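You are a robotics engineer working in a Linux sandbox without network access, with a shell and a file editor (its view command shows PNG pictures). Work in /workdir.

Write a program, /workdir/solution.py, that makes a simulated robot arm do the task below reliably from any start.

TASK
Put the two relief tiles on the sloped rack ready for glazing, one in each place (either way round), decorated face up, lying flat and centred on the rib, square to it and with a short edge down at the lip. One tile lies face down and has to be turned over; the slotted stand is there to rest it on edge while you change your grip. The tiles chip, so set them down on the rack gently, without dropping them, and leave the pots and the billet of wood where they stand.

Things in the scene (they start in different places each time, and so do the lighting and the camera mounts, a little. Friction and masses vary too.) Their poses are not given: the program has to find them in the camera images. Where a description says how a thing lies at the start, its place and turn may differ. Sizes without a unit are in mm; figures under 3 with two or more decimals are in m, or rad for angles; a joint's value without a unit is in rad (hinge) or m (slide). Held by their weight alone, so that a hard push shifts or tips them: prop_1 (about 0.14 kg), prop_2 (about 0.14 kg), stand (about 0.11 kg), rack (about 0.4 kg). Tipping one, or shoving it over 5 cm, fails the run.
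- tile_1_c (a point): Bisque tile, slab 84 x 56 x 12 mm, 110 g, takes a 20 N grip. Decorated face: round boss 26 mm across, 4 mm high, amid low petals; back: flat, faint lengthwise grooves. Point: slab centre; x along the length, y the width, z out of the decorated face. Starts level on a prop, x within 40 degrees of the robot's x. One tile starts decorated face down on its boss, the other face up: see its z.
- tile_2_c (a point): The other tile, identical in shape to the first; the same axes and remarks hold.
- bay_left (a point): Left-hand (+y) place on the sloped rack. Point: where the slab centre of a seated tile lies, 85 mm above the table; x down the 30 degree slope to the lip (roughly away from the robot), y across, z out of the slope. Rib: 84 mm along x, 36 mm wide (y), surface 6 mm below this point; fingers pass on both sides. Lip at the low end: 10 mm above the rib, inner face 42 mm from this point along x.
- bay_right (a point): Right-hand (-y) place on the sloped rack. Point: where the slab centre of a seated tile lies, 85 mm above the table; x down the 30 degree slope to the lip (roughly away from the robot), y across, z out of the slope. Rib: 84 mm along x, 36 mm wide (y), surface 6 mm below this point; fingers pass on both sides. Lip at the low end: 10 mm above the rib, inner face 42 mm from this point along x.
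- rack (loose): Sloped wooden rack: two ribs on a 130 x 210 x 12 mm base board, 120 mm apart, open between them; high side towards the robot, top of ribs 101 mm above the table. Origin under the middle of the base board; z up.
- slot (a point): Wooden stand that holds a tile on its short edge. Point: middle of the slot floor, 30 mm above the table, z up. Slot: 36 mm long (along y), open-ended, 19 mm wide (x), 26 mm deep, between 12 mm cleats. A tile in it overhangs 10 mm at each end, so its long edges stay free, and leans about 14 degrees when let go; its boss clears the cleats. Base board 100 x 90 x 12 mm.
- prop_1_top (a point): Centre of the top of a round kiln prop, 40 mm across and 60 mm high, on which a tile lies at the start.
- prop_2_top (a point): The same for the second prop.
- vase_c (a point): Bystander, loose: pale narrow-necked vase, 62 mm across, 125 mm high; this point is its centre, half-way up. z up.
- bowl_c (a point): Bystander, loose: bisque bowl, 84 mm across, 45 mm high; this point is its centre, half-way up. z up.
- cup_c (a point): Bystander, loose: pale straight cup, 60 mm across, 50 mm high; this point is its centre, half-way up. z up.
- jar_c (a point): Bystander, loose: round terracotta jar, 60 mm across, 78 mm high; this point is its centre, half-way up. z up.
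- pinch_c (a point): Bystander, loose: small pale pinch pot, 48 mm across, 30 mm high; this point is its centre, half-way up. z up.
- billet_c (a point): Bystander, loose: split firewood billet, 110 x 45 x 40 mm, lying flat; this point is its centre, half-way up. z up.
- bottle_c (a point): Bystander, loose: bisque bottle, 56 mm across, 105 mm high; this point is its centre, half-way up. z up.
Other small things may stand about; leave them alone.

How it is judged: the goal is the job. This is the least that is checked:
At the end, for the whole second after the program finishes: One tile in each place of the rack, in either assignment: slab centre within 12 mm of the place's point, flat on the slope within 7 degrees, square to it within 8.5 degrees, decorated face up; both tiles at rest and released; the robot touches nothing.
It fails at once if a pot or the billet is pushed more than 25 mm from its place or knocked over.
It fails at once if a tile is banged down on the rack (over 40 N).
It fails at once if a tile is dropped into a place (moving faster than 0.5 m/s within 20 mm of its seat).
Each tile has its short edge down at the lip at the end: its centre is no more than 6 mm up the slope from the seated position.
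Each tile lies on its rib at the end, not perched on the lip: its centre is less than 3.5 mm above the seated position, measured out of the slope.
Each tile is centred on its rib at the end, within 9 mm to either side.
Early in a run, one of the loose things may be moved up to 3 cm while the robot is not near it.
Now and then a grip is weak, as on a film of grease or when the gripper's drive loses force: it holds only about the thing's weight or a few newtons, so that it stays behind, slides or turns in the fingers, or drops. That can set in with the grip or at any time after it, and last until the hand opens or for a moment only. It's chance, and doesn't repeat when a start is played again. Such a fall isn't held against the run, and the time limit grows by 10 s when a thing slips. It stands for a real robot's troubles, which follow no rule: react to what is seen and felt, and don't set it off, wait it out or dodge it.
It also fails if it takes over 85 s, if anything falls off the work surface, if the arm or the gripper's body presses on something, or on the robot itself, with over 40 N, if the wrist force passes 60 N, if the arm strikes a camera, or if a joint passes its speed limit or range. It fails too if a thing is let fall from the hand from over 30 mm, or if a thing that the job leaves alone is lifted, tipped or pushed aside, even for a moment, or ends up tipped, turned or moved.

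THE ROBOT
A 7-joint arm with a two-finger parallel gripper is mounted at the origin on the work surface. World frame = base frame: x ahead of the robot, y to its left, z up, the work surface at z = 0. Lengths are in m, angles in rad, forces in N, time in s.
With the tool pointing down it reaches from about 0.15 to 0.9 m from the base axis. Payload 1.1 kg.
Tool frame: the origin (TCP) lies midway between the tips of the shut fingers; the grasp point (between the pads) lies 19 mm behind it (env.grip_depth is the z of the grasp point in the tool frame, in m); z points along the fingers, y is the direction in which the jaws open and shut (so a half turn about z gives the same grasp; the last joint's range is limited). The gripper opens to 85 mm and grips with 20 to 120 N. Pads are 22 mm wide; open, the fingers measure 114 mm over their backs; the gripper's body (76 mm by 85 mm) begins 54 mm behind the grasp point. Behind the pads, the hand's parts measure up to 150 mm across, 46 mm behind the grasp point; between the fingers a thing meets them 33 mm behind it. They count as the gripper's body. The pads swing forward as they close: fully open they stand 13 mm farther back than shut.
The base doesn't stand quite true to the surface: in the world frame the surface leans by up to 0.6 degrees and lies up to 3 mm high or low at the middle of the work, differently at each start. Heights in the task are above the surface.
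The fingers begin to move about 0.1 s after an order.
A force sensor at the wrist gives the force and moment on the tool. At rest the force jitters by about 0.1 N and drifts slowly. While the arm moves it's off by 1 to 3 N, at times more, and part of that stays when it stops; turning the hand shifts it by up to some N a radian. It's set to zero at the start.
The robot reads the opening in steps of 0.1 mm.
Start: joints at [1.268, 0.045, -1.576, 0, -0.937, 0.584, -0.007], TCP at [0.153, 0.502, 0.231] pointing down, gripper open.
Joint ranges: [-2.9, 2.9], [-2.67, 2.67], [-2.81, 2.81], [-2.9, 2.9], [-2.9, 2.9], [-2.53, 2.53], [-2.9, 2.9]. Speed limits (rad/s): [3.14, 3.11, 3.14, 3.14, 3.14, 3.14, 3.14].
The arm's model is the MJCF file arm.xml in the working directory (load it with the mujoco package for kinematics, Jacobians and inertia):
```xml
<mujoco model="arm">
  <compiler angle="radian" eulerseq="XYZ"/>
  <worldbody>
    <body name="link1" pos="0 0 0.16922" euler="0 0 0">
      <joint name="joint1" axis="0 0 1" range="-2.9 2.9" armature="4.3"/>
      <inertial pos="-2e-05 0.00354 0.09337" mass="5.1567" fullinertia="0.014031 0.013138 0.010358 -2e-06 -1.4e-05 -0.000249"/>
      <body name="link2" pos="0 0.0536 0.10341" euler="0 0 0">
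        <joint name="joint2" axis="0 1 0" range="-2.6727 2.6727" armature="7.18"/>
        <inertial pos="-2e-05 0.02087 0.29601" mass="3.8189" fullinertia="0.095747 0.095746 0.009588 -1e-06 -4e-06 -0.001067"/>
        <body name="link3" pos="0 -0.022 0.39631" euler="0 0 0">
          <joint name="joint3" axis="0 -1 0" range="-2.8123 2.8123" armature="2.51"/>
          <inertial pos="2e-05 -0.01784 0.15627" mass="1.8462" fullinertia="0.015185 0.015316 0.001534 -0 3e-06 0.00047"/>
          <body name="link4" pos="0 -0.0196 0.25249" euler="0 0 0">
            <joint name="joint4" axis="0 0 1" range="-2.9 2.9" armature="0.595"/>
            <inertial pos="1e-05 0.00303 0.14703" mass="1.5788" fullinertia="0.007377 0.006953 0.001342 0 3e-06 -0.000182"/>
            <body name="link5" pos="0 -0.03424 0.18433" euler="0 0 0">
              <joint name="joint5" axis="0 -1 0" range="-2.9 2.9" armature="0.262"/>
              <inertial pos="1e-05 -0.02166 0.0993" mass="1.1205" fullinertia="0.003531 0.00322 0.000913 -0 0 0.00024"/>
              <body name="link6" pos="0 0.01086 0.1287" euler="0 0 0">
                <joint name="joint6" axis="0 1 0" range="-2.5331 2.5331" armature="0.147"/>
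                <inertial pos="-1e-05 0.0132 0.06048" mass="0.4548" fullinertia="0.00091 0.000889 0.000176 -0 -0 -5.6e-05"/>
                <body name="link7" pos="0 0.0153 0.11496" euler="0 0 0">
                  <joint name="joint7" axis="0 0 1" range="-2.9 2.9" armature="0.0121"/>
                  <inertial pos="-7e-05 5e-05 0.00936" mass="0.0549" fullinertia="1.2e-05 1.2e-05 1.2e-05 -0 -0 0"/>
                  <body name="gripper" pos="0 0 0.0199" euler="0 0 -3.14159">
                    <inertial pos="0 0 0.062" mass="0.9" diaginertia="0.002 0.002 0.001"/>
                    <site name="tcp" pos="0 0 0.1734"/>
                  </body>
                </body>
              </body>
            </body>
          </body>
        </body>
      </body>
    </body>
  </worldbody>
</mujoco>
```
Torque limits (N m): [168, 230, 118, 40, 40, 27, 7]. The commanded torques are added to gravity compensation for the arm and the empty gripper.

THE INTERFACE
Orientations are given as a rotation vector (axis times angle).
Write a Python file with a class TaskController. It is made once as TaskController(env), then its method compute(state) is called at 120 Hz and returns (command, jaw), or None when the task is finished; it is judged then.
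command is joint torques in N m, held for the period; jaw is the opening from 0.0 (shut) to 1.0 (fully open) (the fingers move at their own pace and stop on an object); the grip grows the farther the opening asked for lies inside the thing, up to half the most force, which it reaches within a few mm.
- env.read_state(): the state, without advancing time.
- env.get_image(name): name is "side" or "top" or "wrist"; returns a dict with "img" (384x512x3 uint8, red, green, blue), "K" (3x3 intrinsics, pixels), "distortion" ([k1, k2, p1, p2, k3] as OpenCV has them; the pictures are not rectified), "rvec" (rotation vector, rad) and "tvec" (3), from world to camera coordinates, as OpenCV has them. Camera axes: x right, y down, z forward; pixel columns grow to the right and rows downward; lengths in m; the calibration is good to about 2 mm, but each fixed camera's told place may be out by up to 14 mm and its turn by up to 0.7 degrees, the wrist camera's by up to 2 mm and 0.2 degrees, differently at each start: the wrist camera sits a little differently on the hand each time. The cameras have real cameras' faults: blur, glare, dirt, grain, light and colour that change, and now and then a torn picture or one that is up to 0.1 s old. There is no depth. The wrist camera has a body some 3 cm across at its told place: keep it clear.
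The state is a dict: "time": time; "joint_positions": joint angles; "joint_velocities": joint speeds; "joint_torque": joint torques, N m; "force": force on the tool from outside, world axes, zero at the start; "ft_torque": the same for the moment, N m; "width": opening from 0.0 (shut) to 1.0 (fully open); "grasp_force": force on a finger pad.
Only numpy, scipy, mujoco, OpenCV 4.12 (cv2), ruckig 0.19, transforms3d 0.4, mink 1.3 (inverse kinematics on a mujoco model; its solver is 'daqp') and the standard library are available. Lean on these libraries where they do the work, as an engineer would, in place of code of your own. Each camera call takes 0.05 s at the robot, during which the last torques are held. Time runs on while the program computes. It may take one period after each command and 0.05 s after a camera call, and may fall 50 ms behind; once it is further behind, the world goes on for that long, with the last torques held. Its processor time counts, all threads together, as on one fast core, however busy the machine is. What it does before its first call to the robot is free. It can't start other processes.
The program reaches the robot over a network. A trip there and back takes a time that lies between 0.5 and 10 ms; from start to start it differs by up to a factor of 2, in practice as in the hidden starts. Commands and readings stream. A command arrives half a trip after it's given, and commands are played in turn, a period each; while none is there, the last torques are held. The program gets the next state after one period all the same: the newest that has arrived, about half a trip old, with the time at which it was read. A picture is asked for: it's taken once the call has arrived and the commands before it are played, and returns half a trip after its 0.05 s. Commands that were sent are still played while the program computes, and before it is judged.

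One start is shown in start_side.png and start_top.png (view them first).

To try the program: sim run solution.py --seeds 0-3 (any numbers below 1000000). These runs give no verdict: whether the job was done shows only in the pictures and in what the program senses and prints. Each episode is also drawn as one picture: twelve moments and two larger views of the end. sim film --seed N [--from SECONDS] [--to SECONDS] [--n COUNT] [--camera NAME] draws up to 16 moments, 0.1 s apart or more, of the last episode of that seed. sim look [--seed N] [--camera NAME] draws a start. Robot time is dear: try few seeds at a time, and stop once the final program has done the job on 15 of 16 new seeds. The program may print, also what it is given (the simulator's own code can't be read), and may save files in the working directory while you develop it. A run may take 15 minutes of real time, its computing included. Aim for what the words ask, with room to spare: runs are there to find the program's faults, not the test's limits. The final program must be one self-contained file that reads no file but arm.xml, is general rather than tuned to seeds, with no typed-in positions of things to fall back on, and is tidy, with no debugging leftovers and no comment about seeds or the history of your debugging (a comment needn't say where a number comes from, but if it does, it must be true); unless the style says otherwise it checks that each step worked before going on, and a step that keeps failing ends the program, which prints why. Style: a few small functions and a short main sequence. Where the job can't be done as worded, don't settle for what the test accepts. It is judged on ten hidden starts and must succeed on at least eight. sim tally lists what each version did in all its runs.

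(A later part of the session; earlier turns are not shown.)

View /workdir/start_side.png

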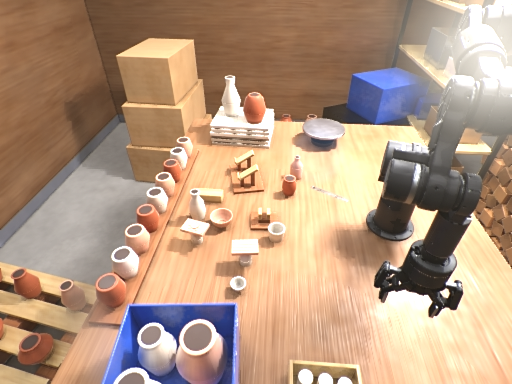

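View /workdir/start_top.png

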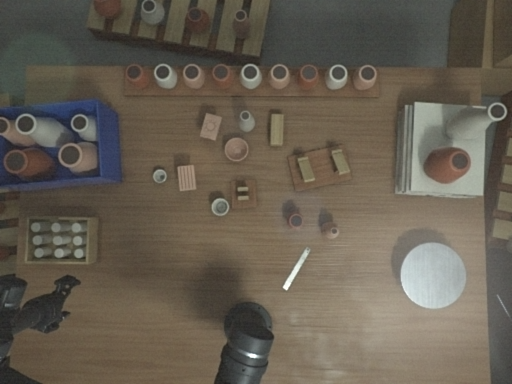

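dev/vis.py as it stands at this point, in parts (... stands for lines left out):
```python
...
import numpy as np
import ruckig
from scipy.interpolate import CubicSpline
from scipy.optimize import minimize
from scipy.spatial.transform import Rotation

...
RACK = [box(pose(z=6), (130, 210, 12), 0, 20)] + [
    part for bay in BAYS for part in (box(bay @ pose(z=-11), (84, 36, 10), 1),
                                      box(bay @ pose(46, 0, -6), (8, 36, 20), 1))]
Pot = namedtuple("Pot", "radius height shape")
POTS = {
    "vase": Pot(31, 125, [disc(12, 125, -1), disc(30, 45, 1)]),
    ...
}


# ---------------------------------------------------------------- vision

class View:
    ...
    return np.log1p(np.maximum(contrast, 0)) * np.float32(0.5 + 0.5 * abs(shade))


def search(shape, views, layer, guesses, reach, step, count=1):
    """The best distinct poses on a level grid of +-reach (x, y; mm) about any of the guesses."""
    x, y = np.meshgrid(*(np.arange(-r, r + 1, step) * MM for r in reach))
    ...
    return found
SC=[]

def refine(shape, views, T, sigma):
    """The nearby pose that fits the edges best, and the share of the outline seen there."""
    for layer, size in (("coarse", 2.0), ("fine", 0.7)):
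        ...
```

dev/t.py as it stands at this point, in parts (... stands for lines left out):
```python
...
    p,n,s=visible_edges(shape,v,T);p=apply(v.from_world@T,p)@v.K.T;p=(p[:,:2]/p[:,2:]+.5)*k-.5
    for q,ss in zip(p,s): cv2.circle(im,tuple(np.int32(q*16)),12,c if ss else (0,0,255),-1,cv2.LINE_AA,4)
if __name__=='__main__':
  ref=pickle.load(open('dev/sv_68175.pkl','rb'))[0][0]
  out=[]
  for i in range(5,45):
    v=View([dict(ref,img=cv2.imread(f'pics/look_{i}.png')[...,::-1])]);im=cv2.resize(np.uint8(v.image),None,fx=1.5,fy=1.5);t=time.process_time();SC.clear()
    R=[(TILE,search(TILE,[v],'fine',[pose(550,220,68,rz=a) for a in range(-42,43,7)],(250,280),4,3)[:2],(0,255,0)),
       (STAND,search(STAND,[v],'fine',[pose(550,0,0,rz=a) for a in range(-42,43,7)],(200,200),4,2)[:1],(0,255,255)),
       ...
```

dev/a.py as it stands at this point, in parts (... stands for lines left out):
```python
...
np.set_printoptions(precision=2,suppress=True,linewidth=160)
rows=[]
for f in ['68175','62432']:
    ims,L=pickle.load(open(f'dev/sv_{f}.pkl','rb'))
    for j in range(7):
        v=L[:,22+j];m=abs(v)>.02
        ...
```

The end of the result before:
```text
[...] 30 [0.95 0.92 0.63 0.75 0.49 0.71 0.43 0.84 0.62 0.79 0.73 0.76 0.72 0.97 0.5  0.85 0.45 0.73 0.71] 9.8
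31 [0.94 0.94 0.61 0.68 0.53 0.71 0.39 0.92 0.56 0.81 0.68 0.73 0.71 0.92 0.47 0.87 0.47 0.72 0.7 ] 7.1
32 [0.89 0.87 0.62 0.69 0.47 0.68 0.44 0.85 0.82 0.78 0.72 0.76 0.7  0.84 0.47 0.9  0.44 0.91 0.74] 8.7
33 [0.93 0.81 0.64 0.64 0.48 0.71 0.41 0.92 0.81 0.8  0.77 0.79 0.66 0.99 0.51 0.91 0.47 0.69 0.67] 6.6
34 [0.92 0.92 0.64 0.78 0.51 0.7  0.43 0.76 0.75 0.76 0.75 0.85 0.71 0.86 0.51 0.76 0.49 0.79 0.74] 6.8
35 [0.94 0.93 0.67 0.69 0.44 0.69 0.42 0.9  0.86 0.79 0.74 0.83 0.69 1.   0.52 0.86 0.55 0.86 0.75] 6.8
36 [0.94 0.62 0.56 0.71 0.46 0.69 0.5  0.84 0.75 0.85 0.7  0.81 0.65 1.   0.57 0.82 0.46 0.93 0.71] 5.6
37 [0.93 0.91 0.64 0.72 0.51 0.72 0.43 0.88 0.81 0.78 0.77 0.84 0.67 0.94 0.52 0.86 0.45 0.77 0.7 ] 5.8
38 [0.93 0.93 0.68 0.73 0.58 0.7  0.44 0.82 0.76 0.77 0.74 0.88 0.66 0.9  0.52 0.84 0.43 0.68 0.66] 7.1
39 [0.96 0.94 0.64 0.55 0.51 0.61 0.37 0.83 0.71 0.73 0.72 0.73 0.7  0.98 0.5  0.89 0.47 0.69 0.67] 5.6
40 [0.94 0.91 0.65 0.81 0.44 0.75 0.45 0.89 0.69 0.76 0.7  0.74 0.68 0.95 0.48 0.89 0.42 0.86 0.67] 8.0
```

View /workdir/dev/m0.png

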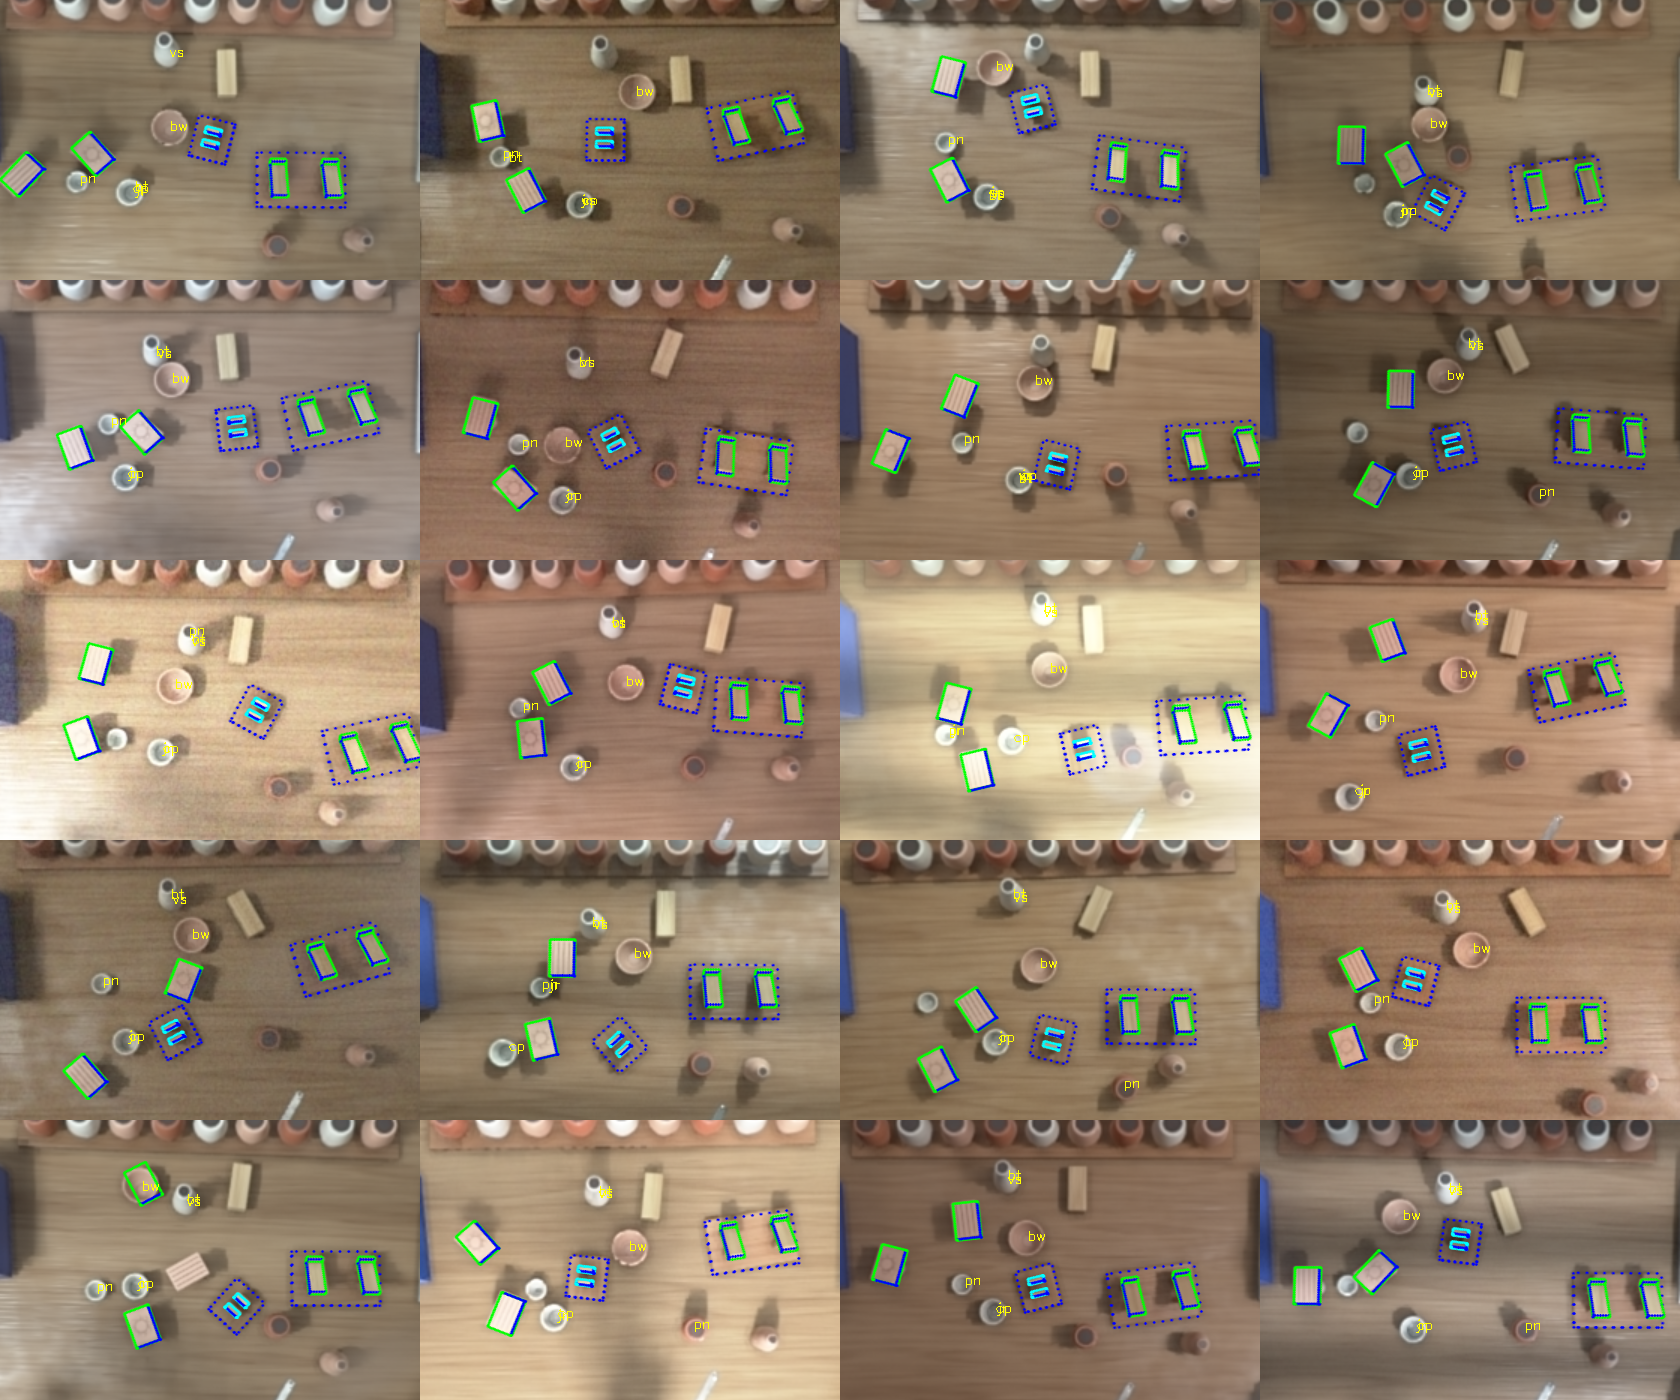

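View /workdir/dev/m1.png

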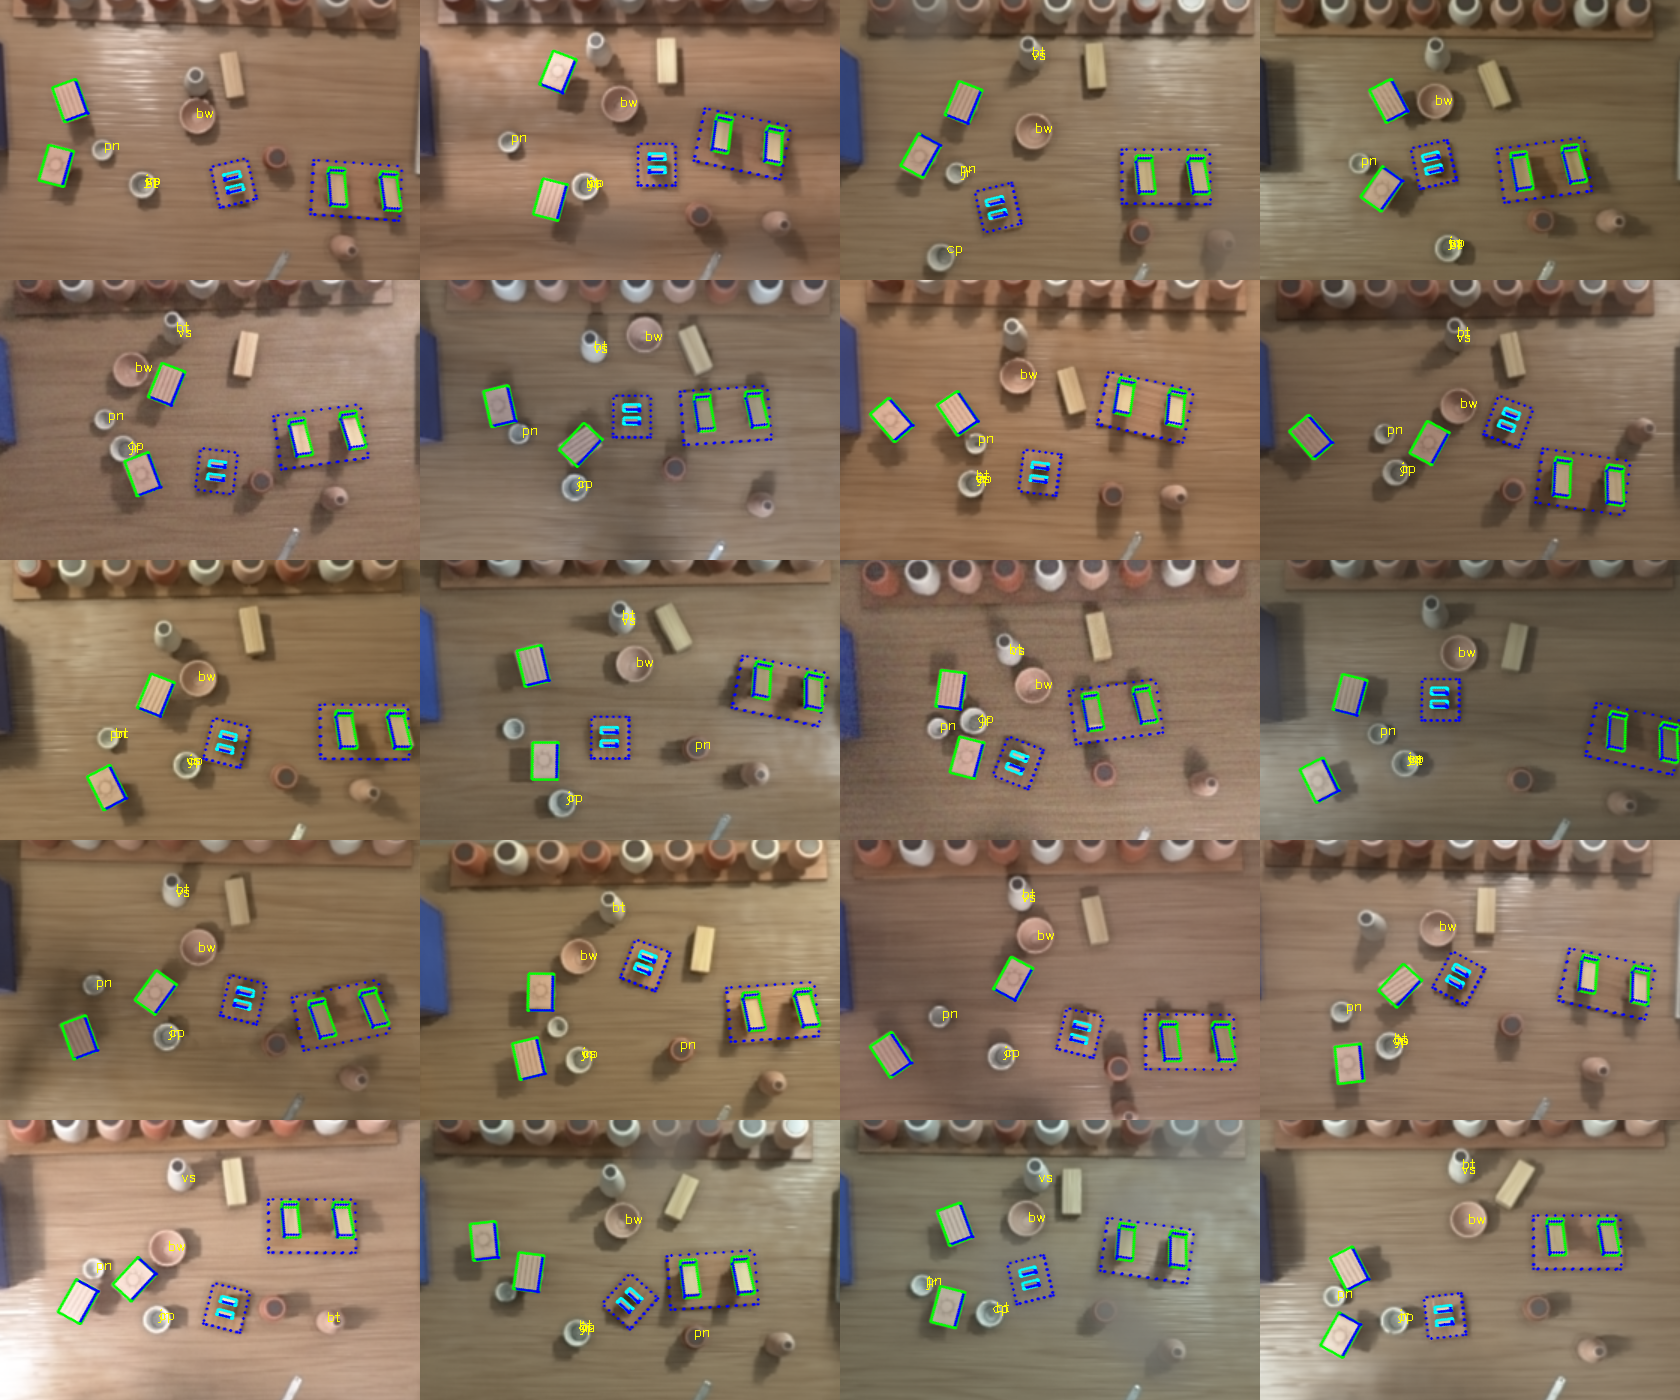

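```bash
cd /workdir; python - <<'E'
s=open('dev/vis.py').read()
a=s.index('Pot = namedtuple'); b=s.index('# ---------------------------------------------------------------- vision')
s=s[:a]+'''# Radius, height and shape of the bowl, the cup and the vase; the easiest to recognise comes first.
POTS = [(42, 45, [disc(42, 45, 1), disc(35, 45, -1)]),
        (30, 50, [disc(30, 50, 1), disc(23, 50, -1)]),
        (31, 125, [disc(30, 45, 1), disc(12, 125, -1)])]
CAMERA = pose(66, 0, -143)  # the wrist camera's nominal place in the tool frame
HAND = np.concatenate([part.edges[:, 0] for part in (
    box(pose(z=-30), (22, 108, 46), 0), box(pose(z=-75), (36, 150, 40), 0),
    box(pose(z=-123), (76, 85, 100), 0), box(CAMERA, (34, 34, 34), 0))])


'''+s[b:]
a=s.index('def search'); b=s.index('def refine')
s=s[:a]+'''def grid(reach, step):
    """Shifts that cover +-reach (x, y, z) in the given steps, both in millimetres."""
    axes = [np.arange(-r, r + 1, step) * MM for r in reach]
    return np.stack(np.meshgrid(*axes), axis=-1).reshape(-1, 3)


def search(shape, view, layer, guesses, shifts, taken=()):
    """The best of all the guesses under all the shifts, keeping off the places already taken."""
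    for T in taken:
        shifts = shifts[np.linalg.norm((guesses[0] - T)[:2, 3] + shifts[:, :2], axis=1) > 50 * MM]
    results = []
    for T in guesses:
        edges, left = visible_edges(shape, view, T), shifts
        for stride in (max(1, len(edges[0]) // 16), 1):
            some = [e[::stride] for e in edges]
            scores = np.concatenate([np.minimum(support(view, layer, some, T, batch), 1).mean(1)
                                     for batch in np.array_split(left, len(left) // 1000 + 1)])
            left = left[np.argsort(-scores)[:150]]
        results.append((scores.max(), pose(*left[0] / MM) @ T))
    return max(results, key=lambda result: result[0])[1]


'''+s[b:]
s+='''

def relief(views, tile):
    """Evidence that the tile's z side is the decorated one: positive if so, negative if not."""
    x, y = np.meshgrid(np.r_[-34:-23, 24:35], np.arange(-23, 24))
    angle, radius = np.meshgrid(np.arange(0, 360, 6) * DEG, np.arange(8, 19))
    evidence = 0
    for view in views:
        to_camera = view.from_world @ tile
        side = np.sign(inv(to_camera)[2, 3])

        def ripple(x, y):
            points = apply(to_camera, np.dstack([x, y, 0 * x + 6 * side]) * MM)
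            profile = view.sample("tone", *points.transpose(2, 0, 1)).mean(1)
            return np.std(profile - gaussian_filter1d(profile, 3, mode="nearest"))

        boss, grooves = ripple(radius * np.cos(angle), radius * np.sin(angle)), ripple(x, y)
        evidence += side * (boss - grooves)
    return evidence


def turns(T, limit, step):
    return [T @ pose(rz=angle) for angle in range(-limit, limit + 1, step)]


def pitches(T, limit, step):
    return [T @ pose(ry=angle) for angle in range(-limit, limit + 1, step)]


# ---------------------------------------------------------------- arm

POSTURE = np.array([0, 0.05, -1.58, 0, -0.94, 0.58, 0])
COULOMB = np.array([4.9, 11.0, 5.8, 1.8, 1.35, 1.03, 0.24])
VISCOUS = np.array([3.2, 4.1, 2.8, 0.3, 0.2, 0.4, 0.2])
WRIST_STIFFNESS = np.array([0, 0, 0, 30, 30, 30, 8])
OPEN, SHUT = 76, 55  # finger openings asked for, mm


class Arm:
    """Motion, grip and pictures. Methods that take time are generators of commands."""

    def __init__(self, env):
        self.model = mujoco.MjModel.from_xml_path("arm.xml")
        self.model.opt.gravity[:] = 0
        self.data = mujoco.MjData(self.model)
        self.config = mink.Configuration(self.model)
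        self.limits = [mink.ConfigurationLimit(self.model, min_distance_from_limits=0.1)]
        self.tasks = [mink.FrameTask("tcp", "site", 1.0, 0.3), mink.PostureTask(self.model, 2e-3)]
        self.env, self.state = env, env.read_state()
        self.opening, self.integral = OPEN, np.zeros(7)

    def tool(self, q=None):
        self.config.update(self.state["joint_positions"] if q is None else q)
        return self.config.get_transform_frame_to_world("tcp", "site").as_matrix()

    def joints(self, T, near=None):
        """Joint angles for a tool pose, or None if it is out of reach."""
        if near is None:
            bearing, heading = np.arctan2(T[1, 3], T[0, 3]), np.arctan2(T[0, 1], -T[1, 1])
            near = np.r_[bearing, POSTURE[1:6], (bearing - heading + np.pi) % (2 * np.pi) - np.pi]
        self.config.update(np.clip(near, -2.79, 2.79))
        self.tasks[0].set_target(mink.SE3.from_matrix(T))
        self.tasks[1].set_target(near)
        for _ in range(25):
            step = mink.solve_ik(self.config, self.tasks, 1.0, "daqp", 1e-8, limits=self.limits)
            self.config.integrate_inplace(step / max(1, abs(step).max() / 0.4), 1.0)
            if abs(step).max() < 5e-4:
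                break
        reached = np.linalg.norm(self.tasks[0].compute_error(self.config)) < 2e-3
        return self.config.q if reached else None

    def command(self, q, v, a):
        """Computed torque with friction feed-forward; the readings are about a period old."""
        error = q - v * DT - self.state["joint_positions"]
        slip = v - a * DT - self.state["joint_velocities"]
        self.integral += 5 * error * DT
        self.data.qpos[:], self.data.qvel[:] = q, v
        self.data.qacc[:] = a + 450 * (error + self.integral) + 30 * slip
        mujoco.mj_inverse(self.model, self.data)
        friction = COULOMB * np.tanh((v + 2 * error) / 0.004) + VISCOUS * v
        spring = WRIST_STIFFNESS * (error + self.integral)
        return self.data.qfrc_inverse + friction + spring, self.opening / 85

    def rest(self, seconds):
        """Stands still on the joints' friction, so that the last torques are safe to hold."""
        for _ in range(round(seconds / DT)):
            yield -VISCOUS * self.state["joint_velocities"], self.opening / 85

    def line(self, T):
        """A joint path over 0..1 that takes the tool to T along a straight line."""
        start, goal, origin = np.array(self.state["joint_positions"]), self.joints(T), self.tool()
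        if goal is None:
            raise Failure(f"the place {T[:3, 3].round(3)} is out of reach")
        knots, path = np.linspace(0, 1, 5), [start]
        for s in knots[1:-1]:
            near = start + s * (goal - start)
            between = self.tool(near)
            between[:3, 3] = (1 - s) * origin[:3, 3] + s * T[:3, 3]
            path.append(self.joints(between, near))
        if any(q is None for q in path):
            raise Failure(f"there is no straight way to {T[:3, 3].round(3)}")
        return CubicSpline(knots, path + [goal])

    def move(self, T, speed=0.5, guard=np.inf):
        """Moves to T; stops early and returns True if pushed up by more than guard newtons."""
        path = self.line(T)
        length = np.linalg.norm((T - self.tool())[:3, 3]) + 1e-4
        swing = abs(path(np.linspace(0, 1, 9), 1)).max() + 1e-4
        request, timing = ruckig.InputParameter(1), ruckig.Trajectory(1)
        request.current_position, request.target_position = [0], [1]
        request.max_velocity = [min(speed / length, 1.8 / swing)]
        request.max_acceleration = [min(4 * speed / length, 1.5 / length, 5 / swing)]
        request.max_jerk = [8 * request.max_acceleration[0]]
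        ruckig.Ruckig(1).calculate(request, timing)
        self.integral[:] = 0
        forces, touched = [], False
        for t in np.arange(DT, timing.duration + 0.06, DT):
            (s,), (ds,), (dds,) = timing.at_time(min(t, timing.duration))
            yield self.command(path(s), path(s, 1) * ds, path(s, 2) * ds ** 2 + path(s, 1) * dds)
            forces.append(self.state["force"][2])
            touched = min(forces[-2:]) - np.median(forces) > guard
            if touched:
                break
        yield from self.rest(2 * DT)
        return touched

    def fingers(self, opening):
        """Opens or shuts the fingers, slowly where they meet or leave a tile."""
        for self.opening in np.r_[np.linspace(self.opening, 62, 24), np.linspace(62, opening, 24)]:
            yield from self.rest(DT)
        yield from self.rest(0.25)

    def holds_tile(self):
        return abs(self.state["width"] * 85 - 56) < 3 and self.state["grasp_force"] > 0.3

    def look(self, camera="wrist", count=1):
        """A view from standstill; waits until even a late picture shows the present scene."""
        yield from self.rest(0.1)
        return View([self.env.get_image(camera) for _ in range(count)])


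# ---------------------------------------------------------------- grasp choice

def grip(angle):
    """The tile in the tool frame, held by its long edges with the fingers at an angle to its plane.

    The hand is on the decorated side for positive angles. The tile's centre is between the pads,
    as deep as its trailing end allows.
    """
    depth = min(13, 48 - 42 * np.cos(angle * DEG) - 6 * abs(np.sin(angle * DEG)))
    return pose(z=-depth, ry=angle - 90) @ pose(rx=180)


def tilt(tool):
    return np.arccos(np.clip(-tool[2, 2], -1, 1)) / DEG


def clearance(tool, pots):
    """The least distance in millimetres from the hand to any of the pots."""
    hand = apply(tool, HAND) / MM
    return min(np.maximum(np.linalg.norm(hand[:, :2] - T[:2, 3] / MM, axis=1) - radius,
                          hand[:, 2] - height).min() for T, radius, height in pots)


# ---------------------------------------------------------------- the job

HOVER = pose(z=80)
UPRIGHT = np.array([10, 10, 4, 0.3, 0.3, 10])  # how far a fit may stray: x, y, z, then turns
LYING = np.array([10, 10, 6, 1, 1, 10])
LOOSE = np.array([10, 10, 10, 8, 8, 8])
HELD = np.array([5, 3, 5, 0.5, 5, 0.5])


class TaskController:
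    def __init__(self, env):
        self.arm = Arm(env)
        self.steps = self.job()

    def compute(self, state):
        self.arm.state = state
        try:
            return next(self.steps, None)
        except Failure as failure:
            print(f"Stopped: {failure}.")
            return None

    def job(self):
        yield from self.survey()
        for index in range(2):
            yield from self.rack_tile(index)
        print("Both tiles lie face up in their places.")

    def rack_tile(self, index):
        """Looks at a tile and takes it one stage on, until it is seen lying in its bay."""
        tile = prop = yield from self.find_tile(index, face_known=False)
        for _ in range(6):
            held = yield from self.pick(index, tile)
            if held is not None:
                yield from self.put_down(index, held, prop)
            tile = yield from self.find_tile(index, face_known=True)
            if self.seated(index, tile):
                return
        raise Failure("a tile is still not in its place after six grips")

    def survey(self):
        """Rough places of everything, from the top camera."""
        view = yield from self.arm.look("top", 3)
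        taken = []

        def find(shape, guesses, reach):
            taken.append(search(shape, view, "fine", guesses, grid(reach, 4), taken))
            return taken[-1]

        self.rack = find(RACK, turns(pose(550, -250), 35, 5), (200, 220, 0))
        self.tiles = [find(TILE, turns(pose(550, 230, 68), 88, 8), (260, 280, 0)) for _ in range(2)]
        self.tiles.sort(key=lambda T: -T[1, 3])
        self.stand = find(STAND, turns(pose(550), 56, 8), (220, 240, 0))
        self.pots = [(find(shape, [pose(540)], (270, 400, 0)), radius, height)
                     for radius, height, shape in POTS]

    def locate(self, shape, guesses, sigma, centre, hand, distance):
        """Fits a shape to wrist views from two sides; returns its pose, or None, and the views."""
        eye = hand.copy()
        eye[:3, 3] = centre[:3, 3]
        for baseline in (40, 20):
            stations = [eye @ pose(0, y, -distance) @ inv(CAMERA) for y in (-baseline, baseline)]
            views = []
            for station in sorted(stations, key=lambda T: np.linalg.norm((T - self.arm.tool())[:3, 3])):
                yield from self.arm.move(station)
                views.append((yield from self.arm.look()))
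            starts = [search(shape, view, "coarse", guesses, grid((54, 54, 0), 3)) for view in views]
            T, seen = max((refine(shape, views, T, sigma) for T in starts), key=lambda fit: fit[1])
            if seen > 0.6:
                return T, views
        return None, views

    def find_tile(self, index, face_known):
        """Measures a tile where it is expected; failing that, looks for it on the table."""
        guess = self.tiles[index]
        if abs(guess[2, 0]) > 0.9:
            foot = self.stand @ SLOT @ pose(36)
            guesses = [T @ pose(-36) for T in pitches(foot, 14, 14)]
            hand, sigma = self.stand @ pose(rx=180, ry=30), LOOSE
        else:
            guesses, sigma = turns(guess, 12, 4), LYING
            hand = pose(rx=180, ry=-10 if abs(guess[2, 2]) > 0.95 else 10)
        tile, views = yield from self.locate(TILE, guesses, sigma, guess, hand, 240)
        if tile is None:
            raise Failure("a tile is lost")
        evidence = relief(views, tile)
        if not face_known and evidence < 0:
            tile = tile @ pose(rx=180)
        self.tiles[index] = tile
        return tile

    def find_fixture(self, shape, guess, height, pitch):
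        hand = guess @ pose(rx=180, ry=-pitch)
        found, _ = yield from self.locate(shape, turns(guess, 12, 3), UPRIGHT,
                                          guess @ pose(z=height), hand, 285)
        if found is None:
            raise Failure("the rack or the stand is not where the top camera showed it")
        return found

    def in_hand(self, held):
        """Where the tile now sits in the tool frame, or None if it has gone."""
        view = yield from self.arm.look()
        if not self.arm.holds_tile():
            return None
        tool = self.arm.tool()
        tile, seen = refine(TILE, [view], tool @ held, HELD)
        return inv(tool) @ tile

    def choose_grip(self, tile, bay):
        """The tool pose and grip that keep the hand most upright and clear of the pots."""
        face_down, standing = tile[2, 2] < -0.5, abs(tile[2, 2]) < 0.5
        goal = self.stand @ SLOT if face_down else bay
        angles = (-45, -50, -55) if face_down else (20, 30, 40) if standing else (60, 75)
        options = []
        for end, angle in product((0,) if standing else (0, 180), angles):
            held = grip(angle)
            tools = tile @ pose(rz=end) @ inv(held), goal @ inv(held)
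            q = self.arm.joints(tools[0])
            if q is not None and abs(q[6]) < 2.6 and tilt(tools[0]) < 60:
                cost = sum((tilt(T) / 30) ** 2 + max(0, 1 - clearance(T, self.pots) / 30) ** 2 * 10
                           for T in tools)
                options.append((cost + 0.3 * abs(q[6]), tools[0], held))
        if not options:
            raise Failure("a tile lies where the hand cannot take it")
        return min(options, key=lambda option: option[0])[1:]

    def pick(self, index, tile):
        """Grips and lifts a tile; returns its pose in the tool frame, or None if that failed."""
        arm = self.arm
        tool, planned = self.choose_grip(tile, self.rack @ BAYS[index])
        yield from arm.move(HOVER @ tool)
        if not (yield from arm.move(tool, 0.15, guard=8)):
            yield from arm.fingers(SHUT)
            yield from arm.move(pose(z=10) @ tool, 0.1)
            held = yield from self.in_hand(planned)
            if held is not None and abs(offset(planned, held)).max() < 6:
                yield from arm.move(pose(z=20) @ HOVER @ tool, 0.3)
                return held
            print("The tile did not follow the hand; gripping it again.")
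            yield from arm.move(tool, 0.02, guard=2.5)
        yield from self.let_go()
        return None

    def put_down(self, index, held, prop):
        """Sets the tile on the rack if the grip allows it, else in the stand, else on its prop."""
        arm, seat = self.arm, BAYS[index] @ pose(-2)
        if tilt(self.rack @ seat @ inv(held)) < 48:
            self.rack = yield from self.find_fixture(RACK, self.rack, 85, 0)
            goal = self.rack @ seat
        elif tilt(self.stand @ SLOT @ inv(held)) < 62:
            self.stand = yield from self.find_fixture(STAND, self.stand, 56, 15)
            goal = self.stand @ SLOT
        else:
            goal = min((prop, prop @ pose(rz=180)), key=lambda T: tilt(T @ inv(held)))
        yield from arm.move(HOVER @ goal @ inv(held))
        held = yield from self.in_hand(held)
        if held is not None:
            tool = goal @ inv(held)
            yield from arm.move(pose(z=35) @ tool, 0.25)
            if not (yield from arm.move(pose(z=4) @ tool, 0.06, guard=4)):
                yield from arm.move(pose(z=-4) @ tool, 0.01, guard=2)
            self.tiles[index] = goal
        yield from self.let_go()

    def let_go(self):
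        yield from self.arm.fingers(OPEN)
        yield from self.arm.move(HOVER @ self.arm.tool(), 0.3)

    def seated(self, index, tile):
        errors = [offset(self.rack @ BAYS[index], tile @ pose(rz=end)) for end in (0, 180)]
        return any((abs(error) < (4.5, 5, 3, 4, 4, 5)).all() for error in errors)
'''
s=s.replace('from scipy.optimize','from scipy.ndimage import gaussian_filter1d\nfrom scipy.optimize')
open('solution.py','w').write(s)
E
cat > dev/t.py <<'E'
import sys,pickle,time;sys.path.insert(0,'.')
from solution import *
np.set_printoptions(precision=2,suppress=True,linewidth=200)
def draw(im,shape,v,T,k,c=(0,255,0)):
    p,n,s=visible_edges(shape,v,T);p=apply(v.from_world@T,p)@v.K.T;p=(p[:,:2]/p[:,2:]+.5)*k-.5
    for q,ss in zip(p,s): cv2.circle(im,tuple(np.int32(q*16)),12,c if ss else (0,0,255),-1,cv2.LINE_AA,4)
if __name__=='__main__':
  ref=pickle.load(open('dev/sv_68175.pkl','rb'))[0][0]
  out=[]
  class Env:
    def read_state(s): return dict(joint_positions=POSTURE,joint_velocities=POSTURE*0)
    def get_image(s,n): return shot
  for i in range(5,45):
    shot=dict(ref,img=cv2.imread(f'pics/look_{i}.png')[...,::-1])
    v=View([shot]);im=cv2.resize(np.uint8(v.image),None,fx=1.1,fy=1.1);c=TaskController(Env());t=time.process_time()
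    list(c.survey());print('%.1f'%(time.process_time()-t),end=' ')
    for sh,T in [(TILE,c.tiles[0]),(TILE,c.tiles[1]),(STAND,c.stand),(RACK,c.rack)]: draw(im,sh,v,T,1.1)
    for n,p in zip('BCVJP',c.pots):
        q=apply(v.from_world,p[0][:3,3])@v.K.T
        cv2.putText(im,n,tuple(np.int32(q[:2]/q[2]*1.1)),0,.45,(255,255,0))
    out.append(im[85:295,120:440])
  cv2.imwrite(f'dev/m0.png',np.vstack([np.hstack(out[i:i+5]) for i in range(0,40,5)])[...,::-1])
E
cat > dev/t2.py <<'E'
from t import *
out=[]
for f in ['68175','62432']:
    ims,L=pickle.load(open(f'dev/sv_{f}.pkl','rb'))
    class Env:
        def read_state(s): return dict(joint_positions=POSTURE,joint_velocities=POSTURE*0)
        def get_image(s,n): return ims[0]
    c=TaskController(Env());list(c.survey())
    for sh,G,ids,sg in [(TILE,c.tiles[0],[5],LYING),(TILE,c.tiles[1],[5,7],LYING),(STAND,c.stand,[9,7],UPRIGHT),(RACK,c.rack,[11],UPRIGHT)]:
      for o in (0,1):
        vs=[View([ims[i+o]]) for i in ids];t=time.process_time()
        T=search(sh,vs[0],'coarse',turns(G,12,4),grid((54,54,0),3));t1=time.process_time();T,s=refine(sh,vs,T,sg)
        print(offset(pose(),G),offset(pose(),T),s,'%.2f %.2f'%(t1-t,time.process_time()-t1),relief(vs,T) if sh is TILE else '')
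      v=vs[0];im=cv2.resize(np.uint8(v.image),None,fx=2,fy=2);draw(im,sh,v,T,2);q=apply(v.from_world,T[:3,3])@v.K.T
      out.append(cv2.getRectSubPix(im,(440,400),tuple(q[:2]/q[2]*2)))
cv2.imwrite(f'dev/m1.png',np.vstack([np.hstack(out[i:i+4]) for i in range(0,8,4)])[...,::-1])
E
export OPENBLAS_NUM_THREADS=1; python dev/t.py; echo; python dev/t2.py
```

View /workdir/dev/m0.png

View /workdir/dev/m1.png

```text
1.7 1.5 1.4 1.4 1.6 1.3 1.6 1.2 1.3 1.6 1.6 1.3 1.4 1.4 1.5 1.3 1.1 1.5 1.5 1.4 1.3 1.4 1.4 1.2 1.2 1.1 1.2 1.6 1.3 1.5 1.5 1.8 1.8 1.5 1.2 1.8 1.6 1.5 1.9 1.4 
[518. 366.  68.   0.   0. -32.] [507.22 366.26  62.25   2.1    1.07 -32.26] 1.0 0.03 0.09 0.04011605679988861
[518. 366.  68.   0.   0. -32.] [507.24 366.32  61.97   2.23   1.51 -32.11] 1.0 0.02 0.04 0.03992079943418503
[414. 178.  68.   0.   0.   8.] [404.24 175.51  74.72   0.86  -3.33   8.7 ] 0.9802631578947368 0.02 0.08 -0.06052314676344395
[414. 178.  68.   0.   0.   8.] [404.39 175.11  74.46   1.09  -3.58   9.24] 0.9078947368421053 0.02 0.06 -0.06113946810364723
[486.   0.   0.   0.   0. -16.] [478.93   0.65   2.56   0.01   0.12  -9.82] 0.8541666666666666 0.02 0.05 
[486.   0.   0.   0.   0. -16.] [478.89   0.75   2.28   0.08   0.13  -9.82] 0.8541666666666666 0.02 0.05 
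[ 462. -278.    0.    0.    0.    5.] [ 461.58 -294.94    1.64    0.18   -0.2     5.24] 0.8849557522123894 0.03 0.03 
[ 462. -278.    0.    0.    0.    5.] [ 461.22 -294.99    2.12    0.04   -0.02    5.25] 0.9026548672566371 0.02 0.03 
[466. 410.  68.   0.   0. -48.] [473.04 399.24  66.67   1.14   0.07 -44.75] 0.9342105263157895 0.02 0.05 -0.04580641910433769
[466. 410.  68.   0.   0. -48.] [472.75 399.76  65.71   1.2    0.31 -44.61] 0.9473684210526315 0.03 0.10 -0.04599466174840927
[514. 254.  68.   0.   0.  48.] [522.89 241.15  65.62  -0.1    0.79  49.82] 0.863013698630137 0.03 0.07 0.09595433250069618
[514. 254.  68.   0.   0.  48.] [522.87 241.21  65.53  -0.06   0.25  49.61] 0.8698630136986302 0.02 0.09 0.0961160957813263
[562. -12.   0.   0.   0. -16.] [571.   -25.65  -0.22   0.18   0.2  -14.63] 0.9930555555555556 0.04 0.07 
[562. -12.   0.   0.   0. -16.] [571.01 -25.67  -0.26   0.16   0.2  -14.75] 0.9861111111111112 0.03 0.05 
[ 470. -222.    0.    0.    0.    0.] [ 498.33 -246.92    1.04    0.12    0.12   -0.24] 0.9298245614035088 0.03 0.03 
[ 470. -222.    0.    0.    0.    0.] [ 498.2  -246.94    1.11    0.1     0.23   -0.22] 0.9298245614035088 0.03 0.03
```

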